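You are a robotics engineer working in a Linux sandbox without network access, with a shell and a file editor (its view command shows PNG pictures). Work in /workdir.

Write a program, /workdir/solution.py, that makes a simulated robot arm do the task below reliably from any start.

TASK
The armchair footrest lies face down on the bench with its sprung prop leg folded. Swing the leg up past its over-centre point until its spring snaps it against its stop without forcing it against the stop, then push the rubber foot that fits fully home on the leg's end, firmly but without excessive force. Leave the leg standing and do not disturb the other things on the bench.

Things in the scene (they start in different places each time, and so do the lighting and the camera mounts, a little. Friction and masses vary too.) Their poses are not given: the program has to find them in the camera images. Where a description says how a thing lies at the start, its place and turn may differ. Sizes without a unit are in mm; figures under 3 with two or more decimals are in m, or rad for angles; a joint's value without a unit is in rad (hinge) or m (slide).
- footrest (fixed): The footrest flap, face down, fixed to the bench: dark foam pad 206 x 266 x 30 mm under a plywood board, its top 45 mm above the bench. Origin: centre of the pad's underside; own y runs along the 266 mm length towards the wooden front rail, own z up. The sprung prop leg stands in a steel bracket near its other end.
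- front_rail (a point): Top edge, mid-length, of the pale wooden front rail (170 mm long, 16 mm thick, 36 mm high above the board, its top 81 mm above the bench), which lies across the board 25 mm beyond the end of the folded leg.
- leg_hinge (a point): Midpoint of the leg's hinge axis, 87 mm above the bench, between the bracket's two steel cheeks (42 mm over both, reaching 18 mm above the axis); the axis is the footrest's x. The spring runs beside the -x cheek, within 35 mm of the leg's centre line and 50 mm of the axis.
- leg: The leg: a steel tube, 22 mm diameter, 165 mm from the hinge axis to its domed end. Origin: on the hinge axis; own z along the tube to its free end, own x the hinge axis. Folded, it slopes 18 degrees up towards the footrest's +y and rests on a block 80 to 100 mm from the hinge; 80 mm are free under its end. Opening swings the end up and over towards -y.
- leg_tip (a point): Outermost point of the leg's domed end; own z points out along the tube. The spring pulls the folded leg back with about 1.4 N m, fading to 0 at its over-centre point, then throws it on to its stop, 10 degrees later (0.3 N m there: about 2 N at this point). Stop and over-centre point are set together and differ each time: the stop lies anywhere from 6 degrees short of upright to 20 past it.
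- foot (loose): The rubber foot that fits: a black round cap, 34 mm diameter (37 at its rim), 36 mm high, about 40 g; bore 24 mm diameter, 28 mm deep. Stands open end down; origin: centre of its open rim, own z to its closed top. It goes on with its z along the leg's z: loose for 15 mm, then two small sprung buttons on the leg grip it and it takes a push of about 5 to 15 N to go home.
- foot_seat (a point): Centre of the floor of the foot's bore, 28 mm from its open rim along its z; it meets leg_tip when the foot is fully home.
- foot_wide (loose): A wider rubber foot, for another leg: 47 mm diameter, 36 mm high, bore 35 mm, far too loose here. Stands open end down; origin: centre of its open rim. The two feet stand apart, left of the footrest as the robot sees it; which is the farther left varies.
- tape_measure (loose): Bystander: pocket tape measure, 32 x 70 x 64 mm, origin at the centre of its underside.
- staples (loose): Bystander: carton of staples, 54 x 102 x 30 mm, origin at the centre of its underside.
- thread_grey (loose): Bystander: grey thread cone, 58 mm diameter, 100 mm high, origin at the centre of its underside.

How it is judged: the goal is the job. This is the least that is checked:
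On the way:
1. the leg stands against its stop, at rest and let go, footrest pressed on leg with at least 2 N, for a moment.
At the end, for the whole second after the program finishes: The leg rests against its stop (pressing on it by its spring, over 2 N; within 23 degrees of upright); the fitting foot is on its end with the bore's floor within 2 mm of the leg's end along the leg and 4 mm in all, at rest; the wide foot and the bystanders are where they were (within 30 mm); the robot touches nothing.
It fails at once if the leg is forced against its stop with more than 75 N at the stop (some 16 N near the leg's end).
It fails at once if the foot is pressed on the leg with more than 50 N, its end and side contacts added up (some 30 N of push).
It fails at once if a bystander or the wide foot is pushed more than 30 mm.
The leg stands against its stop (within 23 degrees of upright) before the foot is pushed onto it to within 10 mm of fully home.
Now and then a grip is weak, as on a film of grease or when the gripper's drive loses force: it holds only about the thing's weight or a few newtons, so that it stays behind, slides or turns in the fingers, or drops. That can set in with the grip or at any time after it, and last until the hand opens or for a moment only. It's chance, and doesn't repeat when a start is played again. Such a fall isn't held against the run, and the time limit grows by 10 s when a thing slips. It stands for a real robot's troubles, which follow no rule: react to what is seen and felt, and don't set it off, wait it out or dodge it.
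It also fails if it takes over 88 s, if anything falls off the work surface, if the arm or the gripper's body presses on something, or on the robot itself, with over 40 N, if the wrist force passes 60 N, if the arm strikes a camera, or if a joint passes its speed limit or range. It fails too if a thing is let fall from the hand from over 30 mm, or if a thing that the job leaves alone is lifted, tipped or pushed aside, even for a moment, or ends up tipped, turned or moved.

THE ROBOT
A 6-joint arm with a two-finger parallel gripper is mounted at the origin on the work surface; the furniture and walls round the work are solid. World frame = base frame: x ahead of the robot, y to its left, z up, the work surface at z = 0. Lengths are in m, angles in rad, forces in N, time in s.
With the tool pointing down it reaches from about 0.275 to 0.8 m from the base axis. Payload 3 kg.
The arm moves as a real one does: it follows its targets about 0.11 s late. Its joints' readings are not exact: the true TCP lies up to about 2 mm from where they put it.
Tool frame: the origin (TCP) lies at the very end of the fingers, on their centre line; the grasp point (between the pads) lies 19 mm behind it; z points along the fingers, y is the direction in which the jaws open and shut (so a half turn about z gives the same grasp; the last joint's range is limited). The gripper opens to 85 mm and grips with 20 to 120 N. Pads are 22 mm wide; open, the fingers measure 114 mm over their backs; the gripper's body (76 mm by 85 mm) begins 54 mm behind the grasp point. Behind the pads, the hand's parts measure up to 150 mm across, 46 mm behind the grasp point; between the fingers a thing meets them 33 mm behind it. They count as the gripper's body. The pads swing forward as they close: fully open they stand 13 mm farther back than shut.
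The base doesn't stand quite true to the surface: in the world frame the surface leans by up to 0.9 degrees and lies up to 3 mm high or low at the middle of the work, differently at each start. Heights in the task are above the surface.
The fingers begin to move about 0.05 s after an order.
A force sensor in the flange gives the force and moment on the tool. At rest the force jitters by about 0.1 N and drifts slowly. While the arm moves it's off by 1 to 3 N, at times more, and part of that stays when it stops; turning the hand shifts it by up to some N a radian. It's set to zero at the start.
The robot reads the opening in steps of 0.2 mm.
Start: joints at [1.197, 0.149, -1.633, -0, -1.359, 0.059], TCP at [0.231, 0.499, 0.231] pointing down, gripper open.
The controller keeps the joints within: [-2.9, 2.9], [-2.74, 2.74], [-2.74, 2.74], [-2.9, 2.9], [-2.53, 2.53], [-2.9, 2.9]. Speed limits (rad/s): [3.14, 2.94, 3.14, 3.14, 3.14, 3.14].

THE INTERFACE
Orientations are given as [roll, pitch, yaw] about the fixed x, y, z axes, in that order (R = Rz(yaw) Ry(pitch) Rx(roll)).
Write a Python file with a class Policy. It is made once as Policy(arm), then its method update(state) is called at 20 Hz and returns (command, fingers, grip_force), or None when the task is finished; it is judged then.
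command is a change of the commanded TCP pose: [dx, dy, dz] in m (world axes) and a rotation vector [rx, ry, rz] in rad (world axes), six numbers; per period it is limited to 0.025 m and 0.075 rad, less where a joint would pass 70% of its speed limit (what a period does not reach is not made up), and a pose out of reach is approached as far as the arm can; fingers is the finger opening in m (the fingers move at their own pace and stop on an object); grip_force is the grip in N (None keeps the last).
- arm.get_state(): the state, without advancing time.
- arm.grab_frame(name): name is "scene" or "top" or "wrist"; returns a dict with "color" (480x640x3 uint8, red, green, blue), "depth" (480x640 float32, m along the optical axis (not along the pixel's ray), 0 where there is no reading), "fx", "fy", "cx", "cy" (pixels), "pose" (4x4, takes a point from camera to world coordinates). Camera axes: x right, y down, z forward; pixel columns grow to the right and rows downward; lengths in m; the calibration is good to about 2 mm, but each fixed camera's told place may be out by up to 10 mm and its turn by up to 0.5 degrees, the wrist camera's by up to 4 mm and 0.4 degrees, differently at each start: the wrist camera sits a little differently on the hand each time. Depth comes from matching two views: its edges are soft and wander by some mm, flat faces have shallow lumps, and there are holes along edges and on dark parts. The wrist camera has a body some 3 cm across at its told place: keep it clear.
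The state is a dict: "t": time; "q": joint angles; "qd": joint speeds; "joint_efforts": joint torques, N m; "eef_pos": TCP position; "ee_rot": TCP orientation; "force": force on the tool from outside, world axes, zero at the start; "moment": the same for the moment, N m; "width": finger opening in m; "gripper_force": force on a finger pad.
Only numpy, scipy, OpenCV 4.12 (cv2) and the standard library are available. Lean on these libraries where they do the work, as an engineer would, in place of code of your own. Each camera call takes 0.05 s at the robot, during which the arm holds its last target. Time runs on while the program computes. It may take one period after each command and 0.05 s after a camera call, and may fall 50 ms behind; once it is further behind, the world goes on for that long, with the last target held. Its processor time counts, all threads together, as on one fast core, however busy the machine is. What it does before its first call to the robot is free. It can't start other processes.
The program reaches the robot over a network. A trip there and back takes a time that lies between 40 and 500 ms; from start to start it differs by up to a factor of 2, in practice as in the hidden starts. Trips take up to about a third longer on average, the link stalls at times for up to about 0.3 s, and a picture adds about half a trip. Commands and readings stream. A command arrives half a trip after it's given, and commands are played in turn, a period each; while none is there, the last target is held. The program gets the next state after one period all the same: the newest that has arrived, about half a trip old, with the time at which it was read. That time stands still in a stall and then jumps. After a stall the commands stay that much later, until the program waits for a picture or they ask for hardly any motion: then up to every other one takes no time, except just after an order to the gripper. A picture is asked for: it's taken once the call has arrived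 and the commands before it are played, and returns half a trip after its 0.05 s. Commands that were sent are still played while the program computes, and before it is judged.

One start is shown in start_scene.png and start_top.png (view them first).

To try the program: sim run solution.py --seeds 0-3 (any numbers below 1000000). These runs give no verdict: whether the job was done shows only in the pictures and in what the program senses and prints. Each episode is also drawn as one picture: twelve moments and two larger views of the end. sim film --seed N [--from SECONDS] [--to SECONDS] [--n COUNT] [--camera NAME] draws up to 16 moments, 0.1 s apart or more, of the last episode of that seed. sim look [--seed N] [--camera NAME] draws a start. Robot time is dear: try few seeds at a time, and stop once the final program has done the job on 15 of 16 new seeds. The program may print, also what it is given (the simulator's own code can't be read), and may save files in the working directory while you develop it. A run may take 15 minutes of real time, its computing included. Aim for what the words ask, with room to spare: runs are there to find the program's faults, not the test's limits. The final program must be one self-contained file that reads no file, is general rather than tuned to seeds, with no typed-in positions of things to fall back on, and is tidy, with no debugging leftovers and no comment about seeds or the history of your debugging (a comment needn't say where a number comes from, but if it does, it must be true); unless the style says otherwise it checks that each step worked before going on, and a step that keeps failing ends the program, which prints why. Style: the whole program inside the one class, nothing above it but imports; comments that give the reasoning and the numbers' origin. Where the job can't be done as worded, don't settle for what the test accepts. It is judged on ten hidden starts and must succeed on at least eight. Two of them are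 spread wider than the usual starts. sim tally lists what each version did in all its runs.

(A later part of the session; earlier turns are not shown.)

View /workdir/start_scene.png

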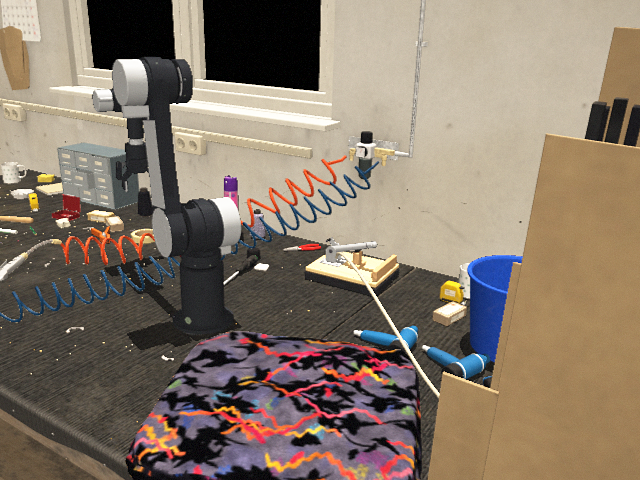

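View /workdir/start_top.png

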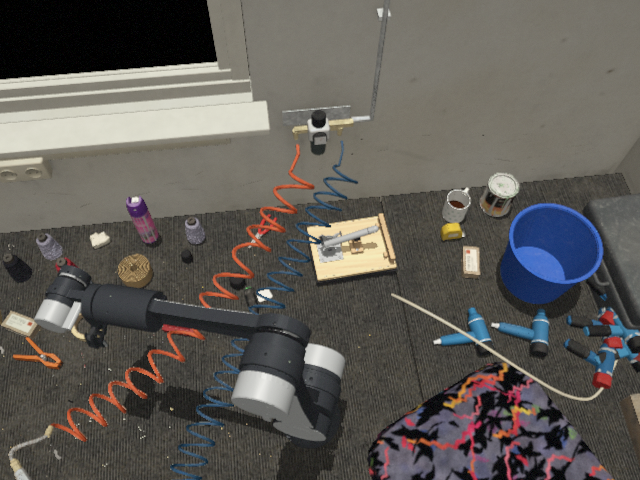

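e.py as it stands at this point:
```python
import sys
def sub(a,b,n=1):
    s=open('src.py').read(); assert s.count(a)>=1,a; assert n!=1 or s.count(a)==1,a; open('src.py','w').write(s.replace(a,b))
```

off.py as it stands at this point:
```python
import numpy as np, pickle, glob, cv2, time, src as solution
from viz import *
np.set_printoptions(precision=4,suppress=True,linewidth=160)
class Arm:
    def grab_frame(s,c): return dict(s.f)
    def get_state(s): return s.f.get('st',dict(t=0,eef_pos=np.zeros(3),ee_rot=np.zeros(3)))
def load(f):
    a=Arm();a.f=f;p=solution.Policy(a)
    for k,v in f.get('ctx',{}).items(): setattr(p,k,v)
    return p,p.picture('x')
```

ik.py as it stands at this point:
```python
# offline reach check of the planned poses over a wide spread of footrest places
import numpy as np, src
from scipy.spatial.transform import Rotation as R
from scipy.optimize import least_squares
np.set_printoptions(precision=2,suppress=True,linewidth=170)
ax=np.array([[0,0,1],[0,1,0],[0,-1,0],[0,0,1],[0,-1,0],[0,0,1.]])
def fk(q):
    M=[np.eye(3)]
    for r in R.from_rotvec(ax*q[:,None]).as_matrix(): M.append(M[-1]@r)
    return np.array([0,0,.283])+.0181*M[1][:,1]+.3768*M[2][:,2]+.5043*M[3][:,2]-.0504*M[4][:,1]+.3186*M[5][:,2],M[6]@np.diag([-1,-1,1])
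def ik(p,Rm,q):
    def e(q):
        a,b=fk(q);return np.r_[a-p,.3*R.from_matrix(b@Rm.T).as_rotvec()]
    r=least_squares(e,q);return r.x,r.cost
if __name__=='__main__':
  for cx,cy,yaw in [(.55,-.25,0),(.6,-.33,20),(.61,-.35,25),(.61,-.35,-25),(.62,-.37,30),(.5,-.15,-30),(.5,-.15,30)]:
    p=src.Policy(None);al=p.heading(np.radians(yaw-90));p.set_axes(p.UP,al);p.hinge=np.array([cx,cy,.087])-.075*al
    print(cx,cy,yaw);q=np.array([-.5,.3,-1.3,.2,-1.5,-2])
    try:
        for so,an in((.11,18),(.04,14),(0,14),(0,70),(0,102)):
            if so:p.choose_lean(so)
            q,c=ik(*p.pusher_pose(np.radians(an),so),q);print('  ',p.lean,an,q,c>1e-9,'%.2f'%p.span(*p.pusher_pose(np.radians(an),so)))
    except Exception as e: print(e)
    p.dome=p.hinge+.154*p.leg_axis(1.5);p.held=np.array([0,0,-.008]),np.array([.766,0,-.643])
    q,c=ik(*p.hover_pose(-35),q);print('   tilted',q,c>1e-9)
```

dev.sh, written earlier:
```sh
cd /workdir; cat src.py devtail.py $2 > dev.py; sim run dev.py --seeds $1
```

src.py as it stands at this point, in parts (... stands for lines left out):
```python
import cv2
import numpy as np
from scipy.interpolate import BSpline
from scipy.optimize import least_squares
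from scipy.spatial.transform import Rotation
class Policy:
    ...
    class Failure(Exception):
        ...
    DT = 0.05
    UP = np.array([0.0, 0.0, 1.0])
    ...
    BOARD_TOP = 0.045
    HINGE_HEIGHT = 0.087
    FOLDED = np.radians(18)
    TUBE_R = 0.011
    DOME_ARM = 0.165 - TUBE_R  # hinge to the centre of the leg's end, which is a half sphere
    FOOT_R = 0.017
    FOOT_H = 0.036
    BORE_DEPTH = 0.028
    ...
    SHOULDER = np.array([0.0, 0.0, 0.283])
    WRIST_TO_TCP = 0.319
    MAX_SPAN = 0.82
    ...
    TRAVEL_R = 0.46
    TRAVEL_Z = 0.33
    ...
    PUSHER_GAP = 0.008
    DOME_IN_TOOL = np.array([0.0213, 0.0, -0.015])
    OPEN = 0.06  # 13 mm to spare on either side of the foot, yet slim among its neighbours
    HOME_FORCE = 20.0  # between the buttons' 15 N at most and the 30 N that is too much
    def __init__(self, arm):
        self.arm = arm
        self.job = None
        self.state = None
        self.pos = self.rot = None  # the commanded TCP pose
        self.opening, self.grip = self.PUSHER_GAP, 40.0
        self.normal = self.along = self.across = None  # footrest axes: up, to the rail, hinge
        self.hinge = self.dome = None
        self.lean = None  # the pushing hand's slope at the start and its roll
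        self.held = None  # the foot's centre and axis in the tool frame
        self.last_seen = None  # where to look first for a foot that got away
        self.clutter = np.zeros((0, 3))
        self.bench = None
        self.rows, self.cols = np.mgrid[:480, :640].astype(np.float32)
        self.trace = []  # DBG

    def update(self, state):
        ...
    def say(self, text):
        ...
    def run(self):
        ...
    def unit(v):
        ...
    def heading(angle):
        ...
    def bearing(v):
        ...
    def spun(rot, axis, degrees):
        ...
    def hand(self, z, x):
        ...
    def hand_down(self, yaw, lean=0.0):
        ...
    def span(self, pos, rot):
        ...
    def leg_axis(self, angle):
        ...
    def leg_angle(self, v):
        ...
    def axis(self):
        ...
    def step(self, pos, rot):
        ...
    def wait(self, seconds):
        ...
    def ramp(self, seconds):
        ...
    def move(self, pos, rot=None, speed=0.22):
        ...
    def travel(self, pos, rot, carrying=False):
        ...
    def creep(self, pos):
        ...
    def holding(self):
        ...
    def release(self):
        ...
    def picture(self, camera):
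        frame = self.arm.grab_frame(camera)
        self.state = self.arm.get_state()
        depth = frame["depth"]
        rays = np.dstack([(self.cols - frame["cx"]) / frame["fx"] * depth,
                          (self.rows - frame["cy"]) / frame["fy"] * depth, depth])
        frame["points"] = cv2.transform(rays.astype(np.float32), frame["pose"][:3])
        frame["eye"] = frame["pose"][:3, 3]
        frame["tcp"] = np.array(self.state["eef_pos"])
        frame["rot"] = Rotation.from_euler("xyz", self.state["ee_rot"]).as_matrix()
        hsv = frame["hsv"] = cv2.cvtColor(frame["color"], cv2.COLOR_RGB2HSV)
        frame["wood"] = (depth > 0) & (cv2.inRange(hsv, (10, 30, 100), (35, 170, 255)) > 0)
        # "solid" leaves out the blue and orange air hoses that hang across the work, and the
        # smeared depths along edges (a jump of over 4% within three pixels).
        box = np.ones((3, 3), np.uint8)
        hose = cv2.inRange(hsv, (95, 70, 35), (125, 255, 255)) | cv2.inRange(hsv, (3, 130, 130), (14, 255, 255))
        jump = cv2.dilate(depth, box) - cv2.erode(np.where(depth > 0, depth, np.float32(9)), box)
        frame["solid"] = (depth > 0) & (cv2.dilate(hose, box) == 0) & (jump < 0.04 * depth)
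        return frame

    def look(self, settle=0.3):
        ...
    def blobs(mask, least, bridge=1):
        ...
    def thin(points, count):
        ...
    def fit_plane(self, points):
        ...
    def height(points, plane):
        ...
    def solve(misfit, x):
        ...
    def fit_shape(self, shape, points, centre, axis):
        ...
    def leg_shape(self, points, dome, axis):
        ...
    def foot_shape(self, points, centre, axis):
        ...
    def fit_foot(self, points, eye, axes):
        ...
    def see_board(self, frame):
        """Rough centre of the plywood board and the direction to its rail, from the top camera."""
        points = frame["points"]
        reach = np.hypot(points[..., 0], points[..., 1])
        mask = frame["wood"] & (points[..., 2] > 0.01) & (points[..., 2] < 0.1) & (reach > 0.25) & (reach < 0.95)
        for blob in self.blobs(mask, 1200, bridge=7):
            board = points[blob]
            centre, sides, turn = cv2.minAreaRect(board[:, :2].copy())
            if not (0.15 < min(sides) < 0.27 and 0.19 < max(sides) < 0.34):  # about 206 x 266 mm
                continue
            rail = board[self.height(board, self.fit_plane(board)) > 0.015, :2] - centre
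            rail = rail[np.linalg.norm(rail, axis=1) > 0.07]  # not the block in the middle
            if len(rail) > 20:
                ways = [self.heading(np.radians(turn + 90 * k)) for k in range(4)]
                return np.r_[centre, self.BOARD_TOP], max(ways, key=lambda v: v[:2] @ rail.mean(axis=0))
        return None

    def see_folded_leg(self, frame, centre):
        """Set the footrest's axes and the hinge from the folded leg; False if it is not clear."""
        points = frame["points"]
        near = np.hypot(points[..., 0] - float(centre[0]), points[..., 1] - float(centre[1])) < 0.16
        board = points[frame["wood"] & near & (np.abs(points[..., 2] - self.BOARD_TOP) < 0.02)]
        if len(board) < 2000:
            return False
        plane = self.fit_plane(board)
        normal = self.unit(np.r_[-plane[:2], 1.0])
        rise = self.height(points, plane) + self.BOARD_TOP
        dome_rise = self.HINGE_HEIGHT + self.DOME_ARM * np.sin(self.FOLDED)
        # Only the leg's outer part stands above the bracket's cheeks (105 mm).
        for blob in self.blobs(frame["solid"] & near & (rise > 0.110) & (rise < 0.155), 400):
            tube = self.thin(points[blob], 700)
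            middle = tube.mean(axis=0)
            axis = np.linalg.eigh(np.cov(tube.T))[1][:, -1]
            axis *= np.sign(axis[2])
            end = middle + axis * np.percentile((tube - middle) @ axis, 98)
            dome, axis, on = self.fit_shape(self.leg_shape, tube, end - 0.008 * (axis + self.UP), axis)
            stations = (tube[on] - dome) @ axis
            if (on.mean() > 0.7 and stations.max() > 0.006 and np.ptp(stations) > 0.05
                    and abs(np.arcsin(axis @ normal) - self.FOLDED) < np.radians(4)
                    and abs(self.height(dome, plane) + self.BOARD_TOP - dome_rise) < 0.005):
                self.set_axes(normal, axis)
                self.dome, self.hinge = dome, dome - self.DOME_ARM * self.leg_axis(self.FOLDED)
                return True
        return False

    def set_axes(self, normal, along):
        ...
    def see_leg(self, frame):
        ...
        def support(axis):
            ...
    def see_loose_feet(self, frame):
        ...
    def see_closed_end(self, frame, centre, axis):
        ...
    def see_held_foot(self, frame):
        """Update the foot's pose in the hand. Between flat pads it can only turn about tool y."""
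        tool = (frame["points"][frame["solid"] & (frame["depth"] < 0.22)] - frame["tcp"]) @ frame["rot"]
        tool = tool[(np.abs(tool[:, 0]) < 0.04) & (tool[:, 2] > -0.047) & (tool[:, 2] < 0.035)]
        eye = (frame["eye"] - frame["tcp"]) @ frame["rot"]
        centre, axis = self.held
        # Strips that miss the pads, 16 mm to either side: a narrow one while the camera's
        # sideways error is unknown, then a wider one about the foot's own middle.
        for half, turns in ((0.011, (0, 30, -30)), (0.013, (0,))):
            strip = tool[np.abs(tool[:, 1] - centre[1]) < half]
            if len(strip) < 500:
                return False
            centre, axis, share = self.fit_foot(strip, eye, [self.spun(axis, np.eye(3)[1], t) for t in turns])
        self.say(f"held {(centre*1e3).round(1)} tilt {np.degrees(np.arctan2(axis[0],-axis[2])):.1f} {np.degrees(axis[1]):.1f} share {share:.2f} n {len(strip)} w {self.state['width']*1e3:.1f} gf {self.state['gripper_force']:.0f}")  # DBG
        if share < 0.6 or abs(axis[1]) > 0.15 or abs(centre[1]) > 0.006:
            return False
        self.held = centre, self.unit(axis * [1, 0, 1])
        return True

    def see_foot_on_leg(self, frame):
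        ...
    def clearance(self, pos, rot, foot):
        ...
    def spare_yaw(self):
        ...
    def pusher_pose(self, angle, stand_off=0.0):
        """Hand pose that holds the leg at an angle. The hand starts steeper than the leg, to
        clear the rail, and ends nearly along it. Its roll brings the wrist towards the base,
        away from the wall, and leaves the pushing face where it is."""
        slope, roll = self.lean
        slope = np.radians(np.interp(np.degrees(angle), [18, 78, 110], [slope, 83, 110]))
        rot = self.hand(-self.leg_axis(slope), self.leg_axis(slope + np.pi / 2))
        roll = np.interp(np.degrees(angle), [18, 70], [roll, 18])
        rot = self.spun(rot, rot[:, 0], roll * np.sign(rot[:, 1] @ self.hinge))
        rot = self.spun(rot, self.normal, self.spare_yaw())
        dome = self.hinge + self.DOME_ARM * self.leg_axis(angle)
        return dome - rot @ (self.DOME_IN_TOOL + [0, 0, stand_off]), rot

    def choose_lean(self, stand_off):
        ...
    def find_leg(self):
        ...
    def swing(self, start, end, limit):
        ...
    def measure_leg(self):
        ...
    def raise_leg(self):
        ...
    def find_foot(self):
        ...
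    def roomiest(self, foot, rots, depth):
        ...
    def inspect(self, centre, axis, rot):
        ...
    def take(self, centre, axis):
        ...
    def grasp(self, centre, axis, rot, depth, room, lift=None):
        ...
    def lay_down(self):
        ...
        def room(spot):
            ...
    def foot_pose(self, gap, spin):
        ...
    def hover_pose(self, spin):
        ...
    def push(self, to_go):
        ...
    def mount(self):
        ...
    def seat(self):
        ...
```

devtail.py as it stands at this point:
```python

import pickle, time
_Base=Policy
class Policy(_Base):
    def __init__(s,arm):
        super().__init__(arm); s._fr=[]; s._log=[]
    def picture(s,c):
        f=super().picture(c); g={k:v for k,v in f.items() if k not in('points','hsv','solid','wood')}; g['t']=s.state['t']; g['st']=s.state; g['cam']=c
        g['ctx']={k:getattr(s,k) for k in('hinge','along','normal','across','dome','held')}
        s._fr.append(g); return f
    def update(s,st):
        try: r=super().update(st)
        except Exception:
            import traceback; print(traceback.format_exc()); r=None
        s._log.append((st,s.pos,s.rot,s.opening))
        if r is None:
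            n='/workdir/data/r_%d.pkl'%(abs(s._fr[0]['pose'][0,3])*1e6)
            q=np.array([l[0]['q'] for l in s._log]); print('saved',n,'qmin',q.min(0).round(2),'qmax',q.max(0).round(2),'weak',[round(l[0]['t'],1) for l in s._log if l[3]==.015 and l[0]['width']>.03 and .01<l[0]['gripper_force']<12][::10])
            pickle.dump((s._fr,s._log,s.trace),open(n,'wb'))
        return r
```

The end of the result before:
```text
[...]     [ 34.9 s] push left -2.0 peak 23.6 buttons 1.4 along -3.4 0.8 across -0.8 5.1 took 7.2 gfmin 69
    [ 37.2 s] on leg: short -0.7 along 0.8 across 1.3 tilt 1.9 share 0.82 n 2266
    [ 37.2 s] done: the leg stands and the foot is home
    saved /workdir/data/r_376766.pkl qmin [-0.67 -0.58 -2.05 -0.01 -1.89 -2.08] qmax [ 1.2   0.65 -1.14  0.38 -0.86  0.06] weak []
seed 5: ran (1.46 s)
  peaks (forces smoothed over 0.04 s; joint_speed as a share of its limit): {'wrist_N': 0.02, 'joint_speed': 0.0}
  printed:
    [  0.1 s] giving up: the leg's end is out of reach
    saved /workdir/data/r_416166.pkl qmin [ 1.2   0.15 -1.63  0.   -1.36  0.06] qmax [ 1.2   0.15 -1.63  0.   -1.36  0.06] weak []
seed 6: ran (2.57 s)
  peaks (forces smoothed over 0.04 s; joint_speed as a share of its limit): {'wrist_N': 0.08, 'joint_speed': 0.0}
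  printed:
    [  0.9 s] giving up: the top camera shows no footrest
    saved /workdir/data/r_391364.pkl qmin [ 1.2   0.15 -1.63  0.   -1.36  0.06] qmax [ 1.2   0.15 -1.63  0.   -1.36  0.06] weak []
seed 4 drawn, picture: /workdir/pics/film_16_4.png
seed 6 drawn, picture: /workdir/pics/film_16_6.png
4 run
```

```bash
cd /workdir; python3 - <<'E'
from e import sub
sub("roll * np.sign(rot[:, 1] @ self.hinge))","-roll * np.sign(rot[:, 1] @ self.hinge))")
from off import *
ims=[]
for n in ['data/r_391364.pkl','data/r_376766.pkl']:
    p,f=load(pickle.load(open(n,'rb'))[0][0])
    c=f['color'][...,::-1].copy();d=c.copy();d[f['wood']]=(0,255,0)
    ims.append(np.hstack([cv2.resize(x[170:340,250:450],None,fx=3,fy=3,interpolation=0) for x in(c,d,hmap(f))]))
    pts=f['points'];m=(pts[...,2]>.03)&(pts[...,2]<.06)&(abs(pts[...,0]-.53)<.08)&(abs(pts[...,1]+.22)<.08);print(np.percentile(f['hsv'][m],[10,30,50,70,90],axis=0))
cv2.imwrite('a.png',np.vstack(ims))
E
python3 ik.py
```

View /workdir/a.png

```text
[[ 18.   46.  190. ]
 [ 19.   50.  234.1]
 [ 21.   56.  238. ]
 [ 23.   63.  238. ]
 [ 26.   73.  239. ]]
[[ 19.  40. 196.]
 [ 23.  44. 223.]
 [ 31.  47. 240.]
 [ 32.  66. 243.]
 [ 32.  81. 243.]]
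0.55 -0.25 0
   (58, 18) 18 [-0.88  0.58 -1.22  0.59 -1.58 -2.43] False 0.71
   (58, 18) 14 [-0.83  0.61 -1.31  0.61 -1.44 -2.46] False 0.69
   (58, 18) 14 [-0.79  0.63 -1.35  0.62 -1.38 -2.47] False 0.68
   (58, 18) 70 [-0.53  0.16 -1.66  0.34 -1.15 -2.18] False 0.59
   (58, 18) 102 [-0.14 -0.05 -1.92 -0.21 -0.94 -1.65] False 0.52
   tilted [-0.71  0.24 -1.56  0.92 -1.54 -1.78] False
0.6 -0.33 20
   (58, 28) 18 [-0.91  0.9  -0.78  0.69 -1.69 -2.51] False 0.81
   (58, 28) 14 [-0.86  0.91 -0.88  0.7  -1.56 -2.54] False 0.79
   (58, 28) 14 [-0.82  0.92 -0.93  0.71 -1.5  -2.56] False 0.78
   (58, 28) 70 [-0.61  0.43 -1.34  0.36 -1.29 -2.42] False 0.69
   (58, 28) 102 [-0.35  0.05 -1.8  -0.05 -0.91 -2.11] False 0.56
   tilted [-0.73  0.65 -1.02  0.84 -1.9  -1.92] False
0.61 -0.35 25
   (64, 28) 18 [-0.89  0.87 -0.79  0.64 -1.61 -2.53] False 0.81
   (58, 28) 14 [-0.85  0.99 -0.75  0.7  -1.6  -2.51] False 0.81
   (58, 28) 14 [-0.82  1.   -0.81  0.71 -1.53 -2.52] False 0.80
   (58, 28) 70 [-0.63  0.48 -1.27  0.36 -1.32 -2.43] False 0.71
   (58, 28) 102 [-0.39  0.08 -1.77 -0.02 -0.91 -2.16] False 0.57
   tilted [-0.74  0.76 -0.86  0.82 -2.   -1.94] False
0.61 -0.35 -25
   (58, 18) 18 [-0.96  0.54 -1.28  0.65 -1.36 -2.15] False 0.70
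   (58, 18) 14 [-0.91  0.61 -1.32  0.67 -1.24 -2.18] False 0.69
   (58, 18) 14 [-0.87  0.65 -1.32  0.69 -1.18 -2.19] False 0.68
   (58, 18) 70 [-0.57  0.35 -1.45  0.24 -1.06 -1.76] False 0.66
   (58, 18) 102 [-0.24  0.33 -1.5  -0.32 -1.06 -1.28] False 0.66
   tilted [-0.74  0.33 -1.45  0.96 -1.23 -1.53] False
0.62 -0.37 30
   (68, 35) 18 [-0.92  0.79 -0.93  0.71 -1.47 -2.63] False 0.78
   (64, 28) 14 [-0.83  0.98 -0.75  0.65 -1.53 -2.53] False 0.81
   (64, 28) 14 [-0.81  0.99 -0.79  0.65 -1.47 -2.54] False 0.81
   (64, 28) 70 [-0.65  0.52 -1.21  0.35 -1.33 -2.44] False 0.72
   (64, 28) 102 [-0.43  0.11 -1.73 -0.01 -0.91 -2.21] False 0.58
   tilted [-0.74  0.88 -0.67  0.82 -2.12 -1.95] False
0.5 -0.15 -30
   (58, 18) 18 [-0.91 -0.12 -2.03  0.68 -1.2  -2.11] False 0.45
   (58, 18) 14 [-0.83 -0.   -2.07  0.73 -1.03 -2.16] False 0.44
   (58, 18) 14 [-0.78  0.07 -2.07  0.77 -0.95 -2.18] False 0.44
   (58, 18) 70 [-0.28 -0.17 -2.02  0.11 -0.95 -1.35] False 0.48
   (58, 18) 102 [ 0.12  0.02 -1.86 -0.4  -1.16 -0.82] False 0.55
   tilted [-0.53 -0.27 -2.06  0.94 -0.98 -1.35] False
0.5 -0.15 30
   (58, 18) 18 [-0.76  0.45 -1.4   0.58 -1.56 -2.5 ] False 0.66
   (58, 18) 14 [-0.7   0.49 -1.49  0.6  -1.42 -2.52] False 0.64
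   (58, 18) 14 [-0.66  0.51 -1.53  0.62 -1.35 -2.53] False 0.62
   (58, 18) 70 [-0.43 -0.05 -1.89  0.35 -1.16 -2.26] False 0.52
   (58, 18) 102 [ 0.01 -0.4  -2.2  -0.2  -0.99 -1.7 ] False 0.42
   tilted [-0.59  0.22 -1.59  0.8  -1.83 -2.05] False
```

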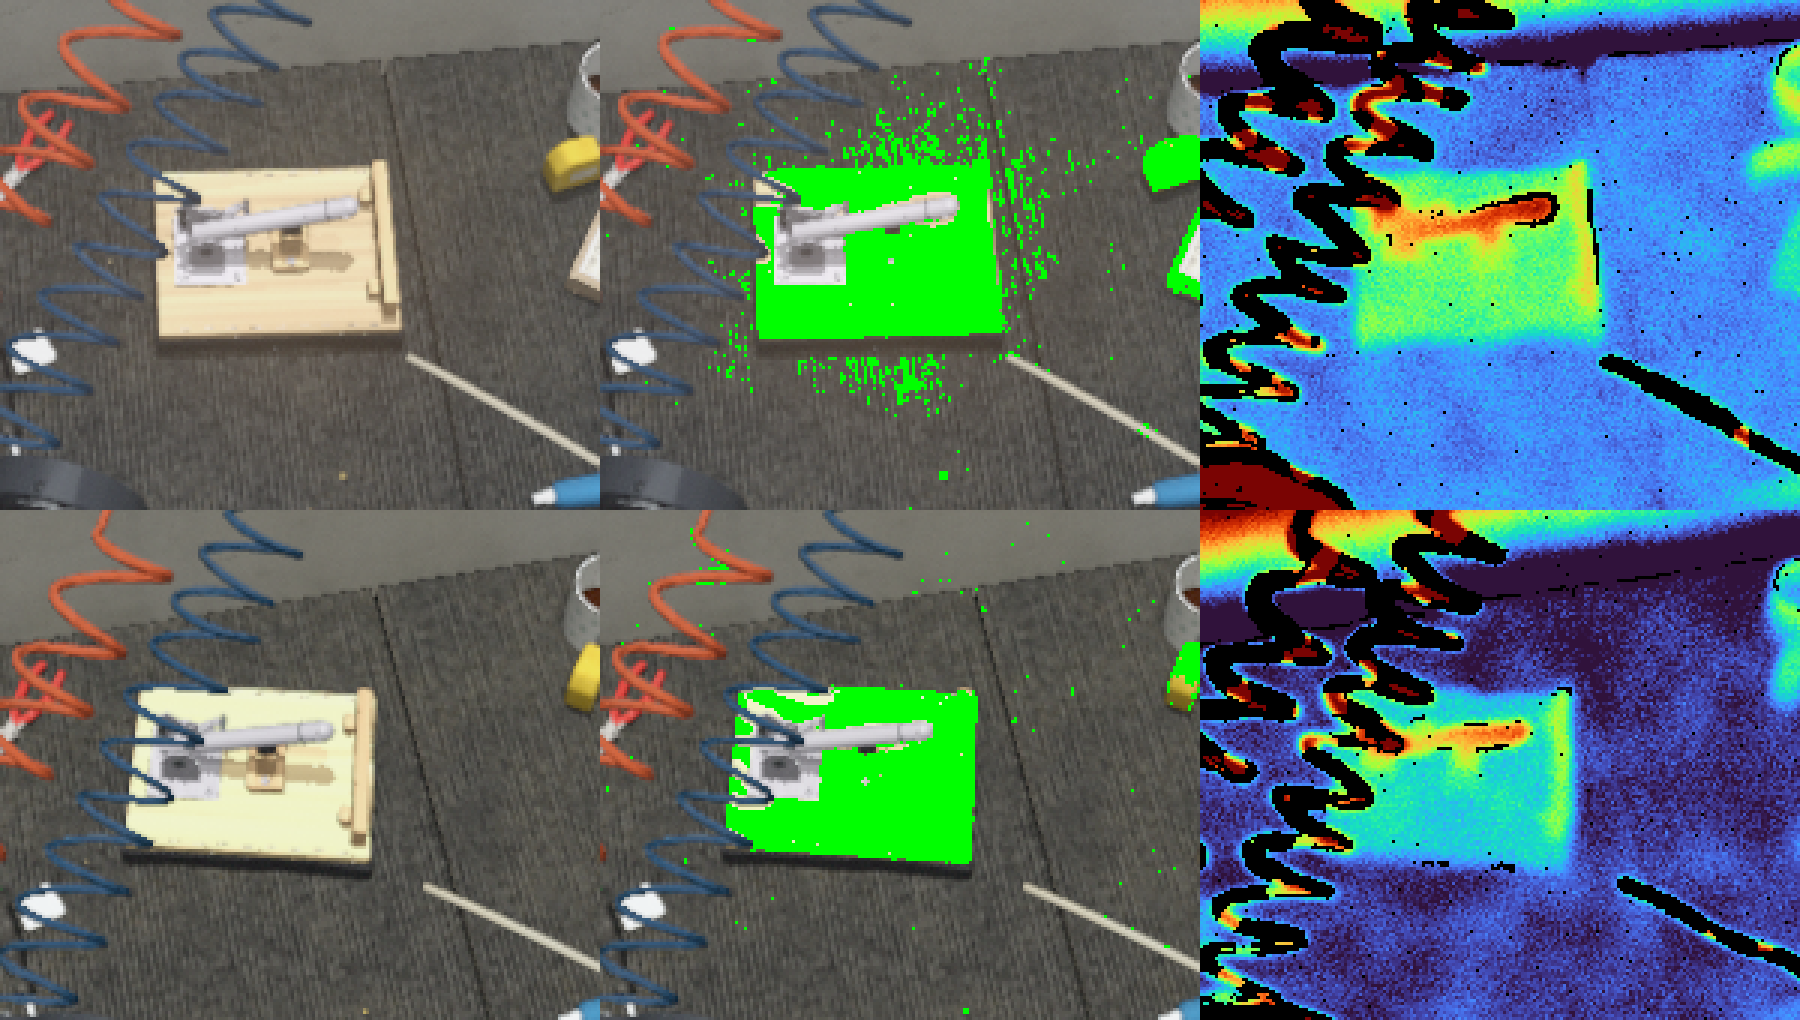

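```bash
cd /workdir; python3 - <<'E'
from e import sub
s=open('src.py').read()
a=s.index('        mask = frame["wood"] & (points[..., 2] > 0.01)');b=s.index('            if len(rail) > 20:')
sub(s[a:b],'''        _, colour, bright = cv2.split(frame["hsv"])
        # Height and brightness are taken against the bench's own: this camera's heights are
        # out by up to 20 mm, and the light varies.
        floor = frame["solid"] & (reach > 0.25) & (reach < 0.8) & (np.abs(points[..., 2]) < 0.035)
        rise = self.height(points, self.fit_plane(points[floor]))
        mask = frame["solid"] & (reach > 0.25) & (reach < 0.95) & (rise > 0.015) & (rise < 0.16)
        mask &= bright > 1.5 * np.median(bright[floor])
        mask = cv2.morphologyEx(mask.astype(np.uint8), cv2.MORPH_OPEN, np.ones((3, 3), np.uint8)) > 0
        for blob in self.blobs(mask, 1200, bridge=3):
            board = points[blob]
            height = self.height(board, self.fit_plane(board))
            centre, sides, turn = cv2.minAreaRect(board[height < 0.04, :2].copy())
            if not (0.15 < min(sides) < 0.27 and 0.17 < max(sides) < 0.34):  # 206 x 266 mm, part hidden
                continue
            # The rail is the raised wood (steel is grey) that is not the block in the middle.
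            rail = board[(height > 0.015) & (colour[blob] > 0.7 * np.median(colour[blob])), :2] - centre
            rail = rail[np.linalg.norm(rail, axis=1) > 0.07]
            self.say(f"board {np.round(sides,3)} rail {len(rail)} {rail.mean(0).round(3)}")  # DBG
''')
sub('''        frame["wood"] = (depth > 0) & (cv2.inRange(hsv, (10, 30, 100), (35, 170, 255)) > 0)
''','')
sub('points[frame["wood"] & near & (np.abs(points[..., 2] - self.BOARD_TOP) < 0.02)]','points[frame["solid"] & near & (np.abs(points[..., 2] - self.BOARD_TOP) < 0.018)]')
sub('''        tool = (frame["points"][frame["solid"] & (frame["depth"] < 0.22)] - frame["tcp"]) @ frame["rot"]
''','''        points = frame["points"][frame["solid"] & (frame["depth"] < 0.22)]
        # What the foot was just lifted from, bench or board, is not part of it.
        rise = self.height(points, self.bench)
        ground = self.BOARD_TOP if self.height(frame["tcp"], self.bench) > self.BOARD_TOP else 0.0
        tool = (points[rise > ground + 0.005] - frame["tcp"]) @ frame["rot"]
''')
sub("        self.bench = None\n","        self.bench = None  # its plane, as fit_plane gives it\n")
from off import *
for n in glob.glob('data/[rd]_*'):
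    d=pickle.load(open(n,'rb'));fr=d[0] if n[5]=='r' else [d['top']]
    p,f=load(fr[0]);t=time.time();b=p.see_board(f);print(n,b,time.time()-t)
    if len(fr)>4:
        p,f=load(fr[1]);print(p.see_folded_leg(f,b[0]),p.hinge,p.along)
E
sed -i "s/'dome','held')/'dome','held','bench')/" devtail.py
```

```text
[  0.0 s] board [0.219 0.26 ] rail 256 [ 0.002 -0.091]
data/d_17180234.pkl (array([ 0.5814, -0.3122,  0.045 ]), array([ 0.0348, -0.9994,  0.    ])) 0.04996490478515625
[  0.0 s] board [0.214 0.276] rail 283 [ 0.023 -0.075]
data/d_17179510.pkl (array([ 0.5472, -0.2546,  0.045 ]), array([ 0.2793, -0.9602,  0.    ])) 0.014381647109985352
[  0.1 s] board [0.26  0.219] rail 262 [-0.04 -0.07]
data/r_389719.pkl (array([ 0.5391, -0.1842,  0.045 ]), array([-0.2874, -0.9578,  0.    ])) 0.017248153686523438
True [ 0.5544 -0.1112  0.0895] [-0.2884 -0.9575 -0.0102]
[  0.1 s] board [0.259 0.219] rail 145 [-0.018 -0.068]
data/r_416166.pkl (array([ 0.5445, -0.2257,  0.045 ]), array([-0.1505, -0.9886,  0.    ])) 0.024306297302246094
[  0.1 s] board [0.262 0.217] rail 303 [-0.007 -0.077]
data/r_391364.pkl (array([ 0.4796, -0.176 ,  0.045 ]), array([-0.0675, -0.9977,  0.    ])) 0.02435898780822754
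[  0.0 s] board [0.26  0.219] rail 327 [-0.027 -0.097]
data/d_17179519.pkl (array([ 0.5251, -0.2464,  0.045 ]), array([-0.224 , -0.9746,  0.    ])) 0.022298574447631836
[  0.1 s] board [0.259 0.217] rail 354 [-0.03  -0.084]
data/r_376766.pkl (array([ 0.4962, -0.1503,  0.045 ]), array([-0.2564, -0.9666,  0.    ])) 0.01569056510925293
True [ 0.5202 -0.0705  0.0876] [-0.2481 -0.9687  0.0008]
[  0.0 s] board [0.258 0.226] rail 284 [-0.037 -0.071]
data/d_17179563.pkl (array([ 0.5371, -0.1845,  0.045 ]), array([-0.2847, -0.9586,  0.    ])) 0.019437789916992188
[  0.1 s] board [0.259 0.218] rail 311 [-0.028 -0.093]
data/r_410329.pkl (array([ 0.5245, -0.2467,  0.045 ]), array([-0.2396, -0.9709,  0.    ])) 0.02414560317993164
True [ 0.5326 -0.1782  0.0832] [-0.2417 -0.9702 -0.0148]
[  0.2 s] board [0.215 0.275] rail 304 [ 0.026 -0.078]
data/r_373319.pkl (array([ 0.5467, -0.2532,  0.045 ]), array([ 0.2678, -0.9635,  0.    ])) 0.018212556838989258
True [ 0.5274 -0.1923  0.0866] [ 0.266 -0.964 -0.004]
[  0.1 s] board [0.223 0.274] rail 225 [ 0.002 -0.078]
data/r_417425.pkl (array([ 0.58  , -0.3162,  0.045 ]), array([ 0.0824, -0.9966,  0.    ])) 0.02585911750793457
```

```bash
cd /workdir; sh dev.sh 3,5-11 > o.txt 2>&1 || true; head -3 o.txt;  grep -v "blob\|\] room\|drawn" o.txt
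```

```text
seed 3: ran (37.79 s, 0.27 s of it while the program computed)
  peaks (forces smoothed over 0.04 s; joint_speed as a share of its limit): {'wrist_N': 23.08, 'joint_speed': 0.55}
  printed:
seed 3: ran (37.79 s, 0.27 s of it while the program computed)
  peaks (forces smoothed over 0.04 s; joint_speed as a share of its limit): {'wrist_N': 23.08, 'joint_speed': 0.55}
  printed:
    [  0.1 s] board [0.223 0.274] rail 225 [ 0.002 -0.078]
    [  5.7 s] hinge [ 0.5755 -0.2281  0.0869] centre [ 0.58  -0.316  0.045] yaw 92.8 top 94.7 lean (58, 18)
    [ 10.7 s] leg 70.5 side -0.3 r 153.5 good 6771/6842 dome 2115 breadth 15 tool [ 22.3  -0.1 -14.3]
    [ 11.6 s] leg 86.5 side -0.4 r 153.5 good 4829/4919 dome 2659 breadth 16 tool [ 44.6  -0.5 -13.7]
    [ 12.7 s] leg 87.0 side -0.5 r 153.5 good 2468/2542 dome 1304 breadth 15 tool [51.5  0.2 41. ]
    [ 12.7 s] the leg stands at 87 degrees
    [ 15.9 s] lying? [0.5973 0.2803 0.0805] [ 0.32  0.8  -0.51] share 0.52
    [ 17.6 s] lying? [0.5934 0.2838 0.0311] [0.21 0.72 0.66] share 0.83
    [ 17.6 s] lying? [0.2679 0.3252 0.0569] [0.36 0.92 0.15] share 0.74
    [ 17.6 s] end: 24 -0.0001
    [ 21.6 s] held [-0.1  1.  -4.1] tilt -1.3 -0.2 share 0.92 n 7350 w 31.2 gf 69
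    [ 26.0 s] held [ 0.4  1.2 -4.5] tilt -1.3 1.1 share 0.93 n 6487 w 31.2 gf 69
    [ 26.0 s] leg 87.1 side -0.9 r 153.0 good 341/362 dome 223 breadth 17 tool [ 1.3  1.4 66.8]
    [ 34.3 s] push left -2.2 peak 23.1 buttons 2.5 along -0.9 1.2 across -0.5 4.7 took 7.0 gfmin 69
    [ 36.5 s] on leg: short -0.7 along -0.7 across -1.1 tilt 2.2 share 0.92 n 1679
    [ 36.5 s] done: the leg stands and the foot is home
    saved /workdir/data/r_417425.pkl qmin [-0.89 -0.84 -2.19 -0.04 -1.74 -2.48] qmax [ 1.22  0.86 -0.8   0.62 -0.87  0.06] weak []
seed 5: ran (38.89 s, 0.36 s of it while the program computed)
  peaks (forces smoothed over 0.04 s; joint_speed as a share of its limit): {'wrist_N': 23.81, 'joint_speed': 0.55}
  printed:
    [  0.1 s] board [0.259 0.219] rail 145 [-0.018 -0.068]
    [  5.3 s] hinge [ 0.5609 -0.1436  0.0866] centre [ 0.545 -0.226  0.045] yaw 82.2 top 81.3 lean (58, 18)
    [ 10.4 s] leg 71.4 side 1.0 r 151.9 good 6441/6522 dome 2167 breadth 15 tool [ 24.9  -1.8 -13.3]
    [ 11.3 s] leg 85.6 side 1.3 r 151.4 good 3567/3649 dome 2590 breadth 16 tool [ 44.1  -2.4 -12.6]
    [ 12.4 s] leg 85.7 side 1.0 r 151.5 good 1710/1754 dome 1276 breadth 16 tool [50.1 -1.7 42.2]
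    [ 12.4 s] the leg stands at 86 degrees
    [ 15.6 s] lying? [0.6124 0.2103 0.0795] [-0.56  0.82  0.1 ] share 0.53
    [ 15.6 s] lying? [0.0069 0.0448 0.0773] [ 0.1   0.99 -0.02] share 0.75
    [ 17.3 s] end: 25 -0.0000
    [ 21.2 s] held [-1.7  1.5 -4.4] tilt -1.2 0.1 share 0.91 n 7427 w 32.0 gf 69
    [ 25.0 s] held [-1.6  2.3 -5.1] tilt 0.1 0.3 share 0.95 n 5899 w 32.0 gf 69
    [ 25.0 s] leg 85.6 side 2.0 r 154.2 good 641/649 dome 3 breadth 15 tool [-0.8  0.7 62.8]
    [ 26.1 s] held [-1.4  2.2 -4.8] tilt -1.3 -0.2 share 0.90 n 6294 w 32.0 gf 69
    [ 26.1 s] leg 85.0 side 0.8 r 150.5 good 978/995 dome 452 breadth 16 tool [-3.7  2.2 65.4]
    [ 34.7 s] push left -2.4 peak 23.9 buttons 3.7 along -0.9 1.6 across -1.2 3.5 took 7.2 gfmin 69
    [ 37.5 s] on leg: short -0.6 along -0.9 across 0.6 tilt 3.6 share 0.83 n 899
    [ 37.5 s] done: the leg stands and the foot is home
    saved /workdir/data/r_416166.pkl qmin [-0.89 -0.85 -2.2  -0.05 -1.55 -2.4 ] qmax [ 1.22  0.52 -1.42  0.68 -0.89  0.07] weak [19.9]
seed 6: ran (51.82 s, 0.47 s of it while the program computed)
  peaks (forces smoothed over 0.04 s; joint_speed as a share of its limit): {'wrist_N': 23.38, 'joint_speed': 0.6}
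  printed:
    [  0.1 s] board [0.262 0.217] rail 303 [-0.007 -0.077]
    [  5.0 s] hinge [ 0.483  -0.0984  0.0922] centre [ 0.48  -0.176  0.045] yaw 85.4 top 86.1 lean (58, 18)
    [ 10.0 s] leg 70.7 side 0.5 r 153.7 good 6565/6717 dome 2114 breadth 15 tool [ 22.2  -1.5 -13.1]
    [ 10.9 s] leg 78.3 side 0.7 r 153.7 good 6063/6136 dome 2233 breadth 15 tool [ 22.4  -0.9 -13.5]
    [ 11.8 s] leg 82.0 side 0.7 r 153.7 good 5453/5622 dome 1691 breadth 14 tool [ 22.5  -0.8 -14.1]
    [ 12.7 s] leg 85.9 side 0.9 r 153.6 good 5788/5889 dome 1968 breadth 15 tool [ 22.6  -0.9 -14.9]
    [ 13.6 s] leg 90.1 side 0.9 r 153.8 good 5801/6027 dome 2277 breadth 15 tool [ 22.6  -1.3 -14.4]
    [ 14.4 s] leg 94.0 side 1.0 r 153.7 good 5586/5684 dome 2310 breadth 15 tool [ 22.6  -1.5 -14.4]
    [ 15.3 s] leg 98.0 side 1.1 r 153.9 good 4394/4467 dome 2312 breadth 16 tool [ 22.6  -1.4 -14.8]
    [ 16.2 s] leg 110.8 side 1.3 r 154.2 good 1421/1442 dome 570 breadth 17 tool [ 46.4  -2.6 -12.6]
    [ 17.3 s] leg 110.9 side 1.7 r 154.3 good 787/810 dome 534 breadth 17 tool [51.8 -2.  41.3]
    [ 17.3 s] the leg stands at 111 degrees
    [ 19.8 s] lying? [0.512  0.4684 0.039 ] [0.44 0.9  0.  ] share 0.68
    [ 19.8 s] lying? [ 0.4998 -0.0618  0.0347] [0.09 0.99 0.11] share 0.56
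    [ 19.8 s] lying? [ 0.4027 -0.054   0.0325] [0.15 0.96 0.24] share 0.54
    [ 19.8 s] lying? [0.5717 0.2709 0.0817] [-0.87  0.46  0.17] share 0.54
    [ 22.1 s] lying? [0.4909 0.5051 0.0331] [-0.65  0.76  0.01] share 0.50
    [ 22.1 s] lying? [0.546  0.4687 0.0324] [ 0.67  0.74 -0.04] share 0.51
    [ 22.1 s] lying? [0.5688 0.2684 0.0826] [0.55 0.71 0.44] share 0.52
    [ 22.1 s] end: 25 -0.0001
    [ 28.3 s] held [ 1.5  0.9 -4.5] tilt 18.8 -0.5 share 0.89 n 5996 w 31.2 gf 69
    [ 31.9 s] held [ 0.9  2.4 -5.2] tilt 19.1 -0.1 share 0.91 n 5329 w 31.2 gf 69
    [ 31.9 s] leg 110.7 side 0.2 r 153.9 good 771/804 dome 770 breadth 16 tool [ 3.  2. 70.]
    [ 40.2 s] push left -2.0 peak 23.1 buttons 3.5 along -5.2 1.4 across -1.3 5.0 took 6.9 gfmin 69
    [ 42.7 s] on leg: short -0.7 along 3.1 across -3.2 tilt 3.7 share 0.87 n 1794
    [ 42.7 s] the foot is -1 mm short: pressing it with the finger ends
    [ 48.4 s] push left -2.2 peak 22.2 buttons 0.5 along -5.3 0.6 across -0.7 2.7 took 4.1 gfmin 0
    [ 50.4 s] on leg: short -0.7 along -2.3 across -1.6 tilt 0.8 share 0.91 n 1793
    [ 50.4 s] done: the leg stands and the foot is home
    saved /workdir/data/r_391364.pkl qmin [-0.91 -0.84 -2.2  -0.31 -1.58 -2.47] qmax [ 1.22  0.45 -1.62  0.65 -0.67  0.9 ] weak [26.9]
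seed 7: ran (37.94 s, 0.57 s of it while the program computed)
  peaks (forces smoothed over 0.04 s; joint_speed as a share of its limit): {'wrist_N': 22.47, 'joint_speed': 0.57}
  printed:
    [  0.2 s] board [0.259 0.218] rail 260 [-0.008 -0.077]
    [  4.9 s] hinge [ 0.4721 -0.0925  0.0891] centre [ 0.472 -0.164  0.045] yaw 80.5 top 79.6 lean (58, 18)
    [  9.9 s] leg 70.3 side 0.0 r 153.5 good 6781/6852 dome 2125 breadth 15 tool [ 21.8  -0.1 -14.2]
    [ 10.9 s] leg 78.3 side 0.0 r 153.4 good 6209/6269 dome 2211 breadth 15 tool [ 22.1  -0.3 -14. ]
    [ 11.9 s] leg 82.4 side 0.1 r 153.2 good 5825/5931 dome 2236 breadth 15 tool [ 22.3  -0.6 -13.8]
    [ 12.8 s] leg 92.3 side 0.3 r 153.3 good 4487/4553 dome 2500 breadth 16 tool [ 38.5  -0.7 -14. ]
    [ 13.9 s] leg 92.2 side 0.1 r 153.7 good 2258/2296 dome 1306 breadth 15 tool [44.  -0.3 40.8]
    [ 13.9 s] the leg stands at 92 degrees
    [ 16.6 s] lying? [0.6518 0.4523 0.0438] [0.67 0.74 0.03] share 0.78
    [ 16.6 s] lying? [ 0.4021 -0.0405  0.028 ] [0.13 0.9  0.41] share 0.60
    [ 16.6 s] lying? [0.6181 0.2739 0.0881] [ 0.09  0.58 -0.81] share 0.65
    [ 16.6 s] lying? [0.0097 0.0402 0.0827] [0.05 0.99 0.11] share 0.70
    [ 18.4 s] lying? [0.4679 0.189  0.0261] [-0.73  0.67 -0.1 ] share 0.60
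    [ 18.4 s] end: 24 0.0001
    [ 22.3 s] held [-2.2 -0.2 -4.1] tilt 1.2 0.2 share 0.89 n 7269 w 31.2 gf 69
    [ 25.8 s] held [-1.8  0.1 -4.8] tilt 1.3 0.2 share 0.93 n 6372 w 31.2 gf 69
    [ 25.8 s] leg 92.2 side -0.2 r 154.1 good 1479/1542 dome 602 breadth 16 tool [-2.5 -0.1 65.5]
    [ 34.3 s] push left -2.2 peak 22.8 buttons 3.8 along -1.7 0.8 across -0.6 4.3 took 7.1 gfmin 69
    [ 36.5 s] on leg: short -1.1 along 0.5 across -0.6 tilt 1.6 share 0.88 n 2620
    [ 36.5 s] done: the leg stands and the foot is home
    saved /workdir/data/r_407441.pkl qmin [-0.93 -0.86 -2.21 -0.06 -1.55 -2.48] qmax [ 1.22  0.34 -1.63  0.69 -0.89  0.07] weak [20.9]
seed 8: ran (40.68 s, 0.47 s of it while the program computed)
  peaks (forces smoothed over 0.04 s; joint_speed as a share of its limit): {'wrist_N': 22.16, 'joint_speed': 0.59}
  printed:
    [  0.1 s] board [0.226 0.264] rail 270 [ 0.03  -0.088]
    [  5.2 s] hinge [ 0.4106 -0.158   0.088 ] centre [ 0.416 -0.24   0.045] yaw 99.5 top 99.9 lean (58, 18)
    [ 10.2 s] leg 70.5 side 0.9 r 153.5 good 6549/6620 dome 2044 breadth 15 tool [ 21.   -2.6 -13.2]
    [ 11.3 s] leg 77.6 side 1.0 r 153.4 good 6187/6235 dome 2152 breadth 15 tool [ 21.3  -2.1 -13.5]
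    [ 12.2 s] leg 81.7 side 1.1 r 153.5 good 6122/6195 dome 2155 breadth 15 tool [ 20.9  -0.9 -15.1]
    [ 13.0 s] leg 85.7 side 1.2 r 153.3 good 5930/6006 dome 2202 breadth 15 tool [ 21.3  -2.2 -13.5]
    [ 13.9 s] leg 89.8 side 1.4 r 153.3 good 5962/6014 dome 2229 breadth 15 tool [ 21.3  -1.9 -14.2]
    [ 14.7 s] leg 93.8 side 1.5 r 153.3 good 5802/5881 dome 2223 breadth 15 tool [ 21.5  -2.2 -14. ]
    [ 15.5 s] leg 107.2 side 1.8 r 153.3 good 4078/4153 dome 2638 breadth 16 tool [ 46.7  -3.  -12.7]
    [ 16.6 s] leg 107.2 side 1.4 r 153.4 good 2236/2275 dome 1327 breadth 16 tool [52.3 -1.9 41.8]
    [ 16.6 s] the leg stands at 107 degrees
    [ 19.1 s] lying? [0.6291 0.253  0.0758] [-0.11  0.95 -0.29] share 0.53
    [ 20.8 s] lying? [0.437  0.3038 0.0194] [ 0.33  0.94 -0.01] share 0.61
    [ 20.8 s] lying? [0.6315 0.2544 0.0769] [-0.87  0.47  0.14] share 0.52
    [ 20.8 s] end: 25 0.0002
    [ 24.8 s] held [-1.   0.2 -5.2] tilt 17.1 0.2 share 0.92 n 6147 w 31.4 gf 69
    [ 28.6 s] held [-1.3  0.4 -5.5] tilt 17.1 -0.3 share 0.90 n 5427 w 31.4 gf 69
    [ 28.6 s] leg 107.3 side 1.2 r 153.6 good 904/933 dome 893 breadth 17 tool [-0.   0.1 68. ]
    [ 36.9 s] push left -2.2 peak 22.8 buttons 2.7 along -6.4 0.7 across -1.7 3.0 took 6.9 gfmin 69
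    [ 39.3 s] on leg: short -0.9 along 0.9 across 1.2 tilt 1.3 share 0.89 n 2610
    [ 39.3 s] done: the leg stands and the foot is home
    saved /workdir/data/r_408526.pkl qmin [-0.98 -0.89 -2.21 -0.11 -1.72 -2.7 ] qmax [ 1.22  0.5  -1.37  0.55 -0.56  0.27] weak []
seed 9: ran (39.83 s, 0.38 s of it while the program computed)
  peaks (forces smoothed over 0.04 s; joint_speed as a share of its limit): {'wrist_N': 23.86, 'joint_speed': 0.56}
  printed:
    [  0.1 s] board [0.212 0.269] rail 294 [ 0.019 -0.079]
    [  4.9 s] hinge [ 0.4532 -0.0854  0.0899] centre [ 0.48  -0.163  0.045] yaw 99.3 top 99.9 lean (58, 18)
    [  9.9 s] leg 71.2 side -0.0 r 152.6 good 6391/6452 dome 2058 breadth 15 tool [ 22.5  -1.6 -12.6]
    [ 10.7 s] leg 77.6 side 0.1 r 152.4 good 5987/6062 dome 2121 breadth 15 tool [ 22.8  -1.4 -12.6]
    [ 11.6 s] leg 81.7 side 0.0 r 152.3 good 5891/5950 dome 2153 breadth 15 tool [ 22.6  -0.3 -13.3]
    [ 12.4 s] leg 85.6 side 0.1 r 152.1 good 5425/5504 dome 2139 breadth 15 tool [ 22.7  -1.4 -12.4]
    [ 13.3 s] leg 89.8 side 0.2 r 151.9 good 5059/5365 dome 2200 breadth 16 tool [ 23.2  -1.1 -12.6]
    [ 14.1 s] leg 103.6 side 0.6 r 152.3 good 4029/4107 dome 2592 breadth 16 tool [ 49.2  -2.1 -11.5]
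    [ 15.2 s] leg 103.8 side 0.4 r 152.5 good 2254/2319 dome 1321 breadth 16 tool [55.5 -1.4 43.3]
    [ 15.2 s] the leg stands at 104 degrees
    [ 17.9 s] lying? [0.6573 0.454  0.0319] [0.76 0.65 0.02] share 0.81
    [ 17.9 s] lying? [0.6153 0.3333 0.0769] [-0.91 -0.41  0.08] share 0.59
    [ 19.7 s] end: 25 0.0001
    [ 23.7 s] held [-2.1  1.6 -5.1] tilt 12.5 -1.1 share 0.89 n 6432 w 31.4 gf 69
    [ 27.5 s] held [-2.7  1.8 -5.2] tilt 12.5 -0.1 share 0.90 n 6333 w 31.4 gf 69
    [ 27.5 s] leg 103.8 side -0.5 r 151.5 good 843/879 dome 803 breadth 17 tool [-0.8  2.4 67.6]
    [ 36.1 s] push left -2.7 peak 23.6 buttons 2.0 along -4.6 1.4 across -0.5 5.5 took 7.2 gfmin 69
    [ 38.4 s] on leg: short -0.3 along 0.7 across 0.0 tilt 4.3 share 0.76 n 2742
    [ 38.4 s] done: the leg stands and the foot is home
    saved /workdir/data/r_398398.pkl qmin [-0.83 -0.8  -2.17 -0.08 -1.64 -2.6 ] qmax [ 1.22  0.43 -1.45  0.6  -0.64  0.11] weak [22.3]
seed 10: ran (39.13 s, 0.23 s of it while the program computed)
  peaks (forces smoothed over 0.04 s; joint_speed as a share of its limit): {'wrist_N': 22.23, 'joint_speed': 0.57}
  printed:
    [  0.1 s] board [0.259 0.215] rail 265 [-0.024 -0.072]
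    [  5.2 s] hinge [ 0.5574 -0.1893  0.0845] centre [ 0.544 -0.258  0.045] yaw 78.1 top 76.6 lean (58, 18)
    [ 10.2 s] leg 69.4 side -0.5 r 154.3 good 6367/6477 dome 1765 breadth 15 tool [ 18.7  -0.7 -12.6]
    [ 11.1 s] leg 78.3 side -0.4 r 154.2 good 5947/6112 dome 1938 breadth 15 tool [ 19.5   0.4 -14.1]
    [ 12.0 s] leg 82.4 side -0.4 r 154.0 good 5340/5489 dome 1963 breadth 15 tool [ 19.5   0.4 -14.5]
    [ 12.8 s] leg 86.2 side -0.5 r 154.7 good 4025/4052 dome 193 breadth 13 tool [ 19.4   0.2 -14.6]
    [ 13.7 s] leg 96.9 side -0.5 r 153.5 good 4447/4557 dome 2453 breadth 16 tool [ 37.3   0.  -13.6]
    [ 14.7 s] leg 97.0 side -0.4 r 153.6 good 1942/2029 dome 1056 breadth 14 tool [43.4  0.1 41.4]
    [ 14.7 s] the leg stands at 97 degrees
    [ 17.7 s] lying? [0.5194 0.3906 0.0221] [-0.97  0.25 -0.01] share 0.41
    [ 17.7 s] lying? [0.6104 0.3032 0.036 ] [ 0.96 -0.23 -0.16] share 0.51
    [ 17.7 s] lying? [0.6149 0.3045 0.0791] [-0.06  0.86 -0.51] share 0.54
    [ 19.3 s] lying? [0.6166 0.295  0.0297] [ 0.61  0.79 -0.07] share 0.81
    [ 19.3 s] end: 25 0.0001
    [ 23.2 s] held [-2. -2. -4.] tilt 5.4 0.8 share 0.92 n 7027 w 31.6 gf 69
    [ 26.9 s] held [-1.3 -1.3 -5. ] tilt 6.0 0.1 share 0.91 n 5902 w 31.6 gf 69
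    [ 26.9 s] leg 97.1 side 0.3 r 154.1 good 410/439 dome 367 breadth 13 tool [-1.5 -2.6 65.8]
    [ 35.6 s] push left -2.6 peak 22.5 buttons 2.3 along -1.9 0.7 across -0.8 4.2 took 7.3 gfmin 69
    [ 37.8 s] on leg: short -0.8 along -0.3 across 2.5 tilt 2.3 share 0.90 n 982
    [ 37.8 s] done: the leg stands and the foot is home
    saved /workdir/data/r_385343.pkl qmin [-0.94 -0.87 -2.21 -0.06 -1.57 -2.37] qmax [ 1.22  0.54 -1.39  0.67 -0.82  0.08] weak []
seed 11: ran (38.11 s, 0.56 s of it while the program computed)
  peaks (forces smoothed over 0.04 s; joint_speed as a share of its limit): {'wrist_N': 22.72, 'joint_speed': 0.61}
  printed:
    [  0.1 s] board [0.26  0.222] rail 310 [-0.037 -0.089]
    [  5.5 s] hinge [ 0.5645 -0.2531  0.0838] centre [ 0.532 -0.323  0.045] yaw 73.7 top 74.4 lean (58, 18)
    [ 10.5 s] leg 69.2 side 0.7 r 154.2 good 6724/6794 dome 1829 breadth 15 tool [ 18.7  -0.7 -14.7]
    [ 11.5 s] leg 78.6 side 0.6 r 154.0 good 6024/6092 dome 1985 breadth 15 tool [ 19.5  -1.1 -14.4]
    [ 12.4 s] leg 87.8 side 0.6 r 154.2 good 5242/5313 dome 2415 breadth 15 tool [ 34.1  -0.8 -15. ]
    [ 13.5 s] leg 87.9 side 0.2 r 154.2 good 2667/2719 dome 1262 breadth 15 tool [39.7 -0.1 40.2]
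    [ 13.5 s] the leg stands at 88 degrees
    [ 16.6 s] lying? [0.6022 0.2805 0.0294] [ 0.96  0.27 -0.1 ] share 0.57
    [ 16.6 s] lying? [0.6073 0.2819 0.0761] [ 0.98  0.19 -0.05] share 0.57
    [ 18.4 s] lying? [0.6047 0.2767 0.0294] [ 0.84  0.52 -0.14] share 0.64
    [ 18.4 s] end: 25 0.0000
    [ 22.4 s] held [-2.1  1.6 -4.4] tilt -1.4 0.7 share 0.93 n 7360 w 31.6 gf 69
    [ 26.3 s] held [-1.8  2.2 -5.1] tilt -1.5 0.2 share 0.94 n 6910 w 31.6 gf 69
    [ 26.3 s] leg 87.9 side 0.7 r 153.5 good 1628/1659 dome 704 breadth 16 tool [-0.7  1.3 66.3]
    [ 34.6 s] push left -2.0 peak 22.6 buttons 2.6 along -0.8 0.9 across -0.0 5.5 took 6.9 gfmin 69
    [ 36.7 s] on leg: short -0.9 along -0.5 across -0.2 tilt 0.3 share 0.90 n 3227
    [ 36.7 s] done: the leg stands and the foot is home
    saved /workdir/data/r_428225.pkl qmin [-1.02 -0.92 -2.23 -0.06 -1.6  -2.37] qmax [ 1.22  0.59 -1.32  0.68 -0.88  0.08] weak []
8 run
```

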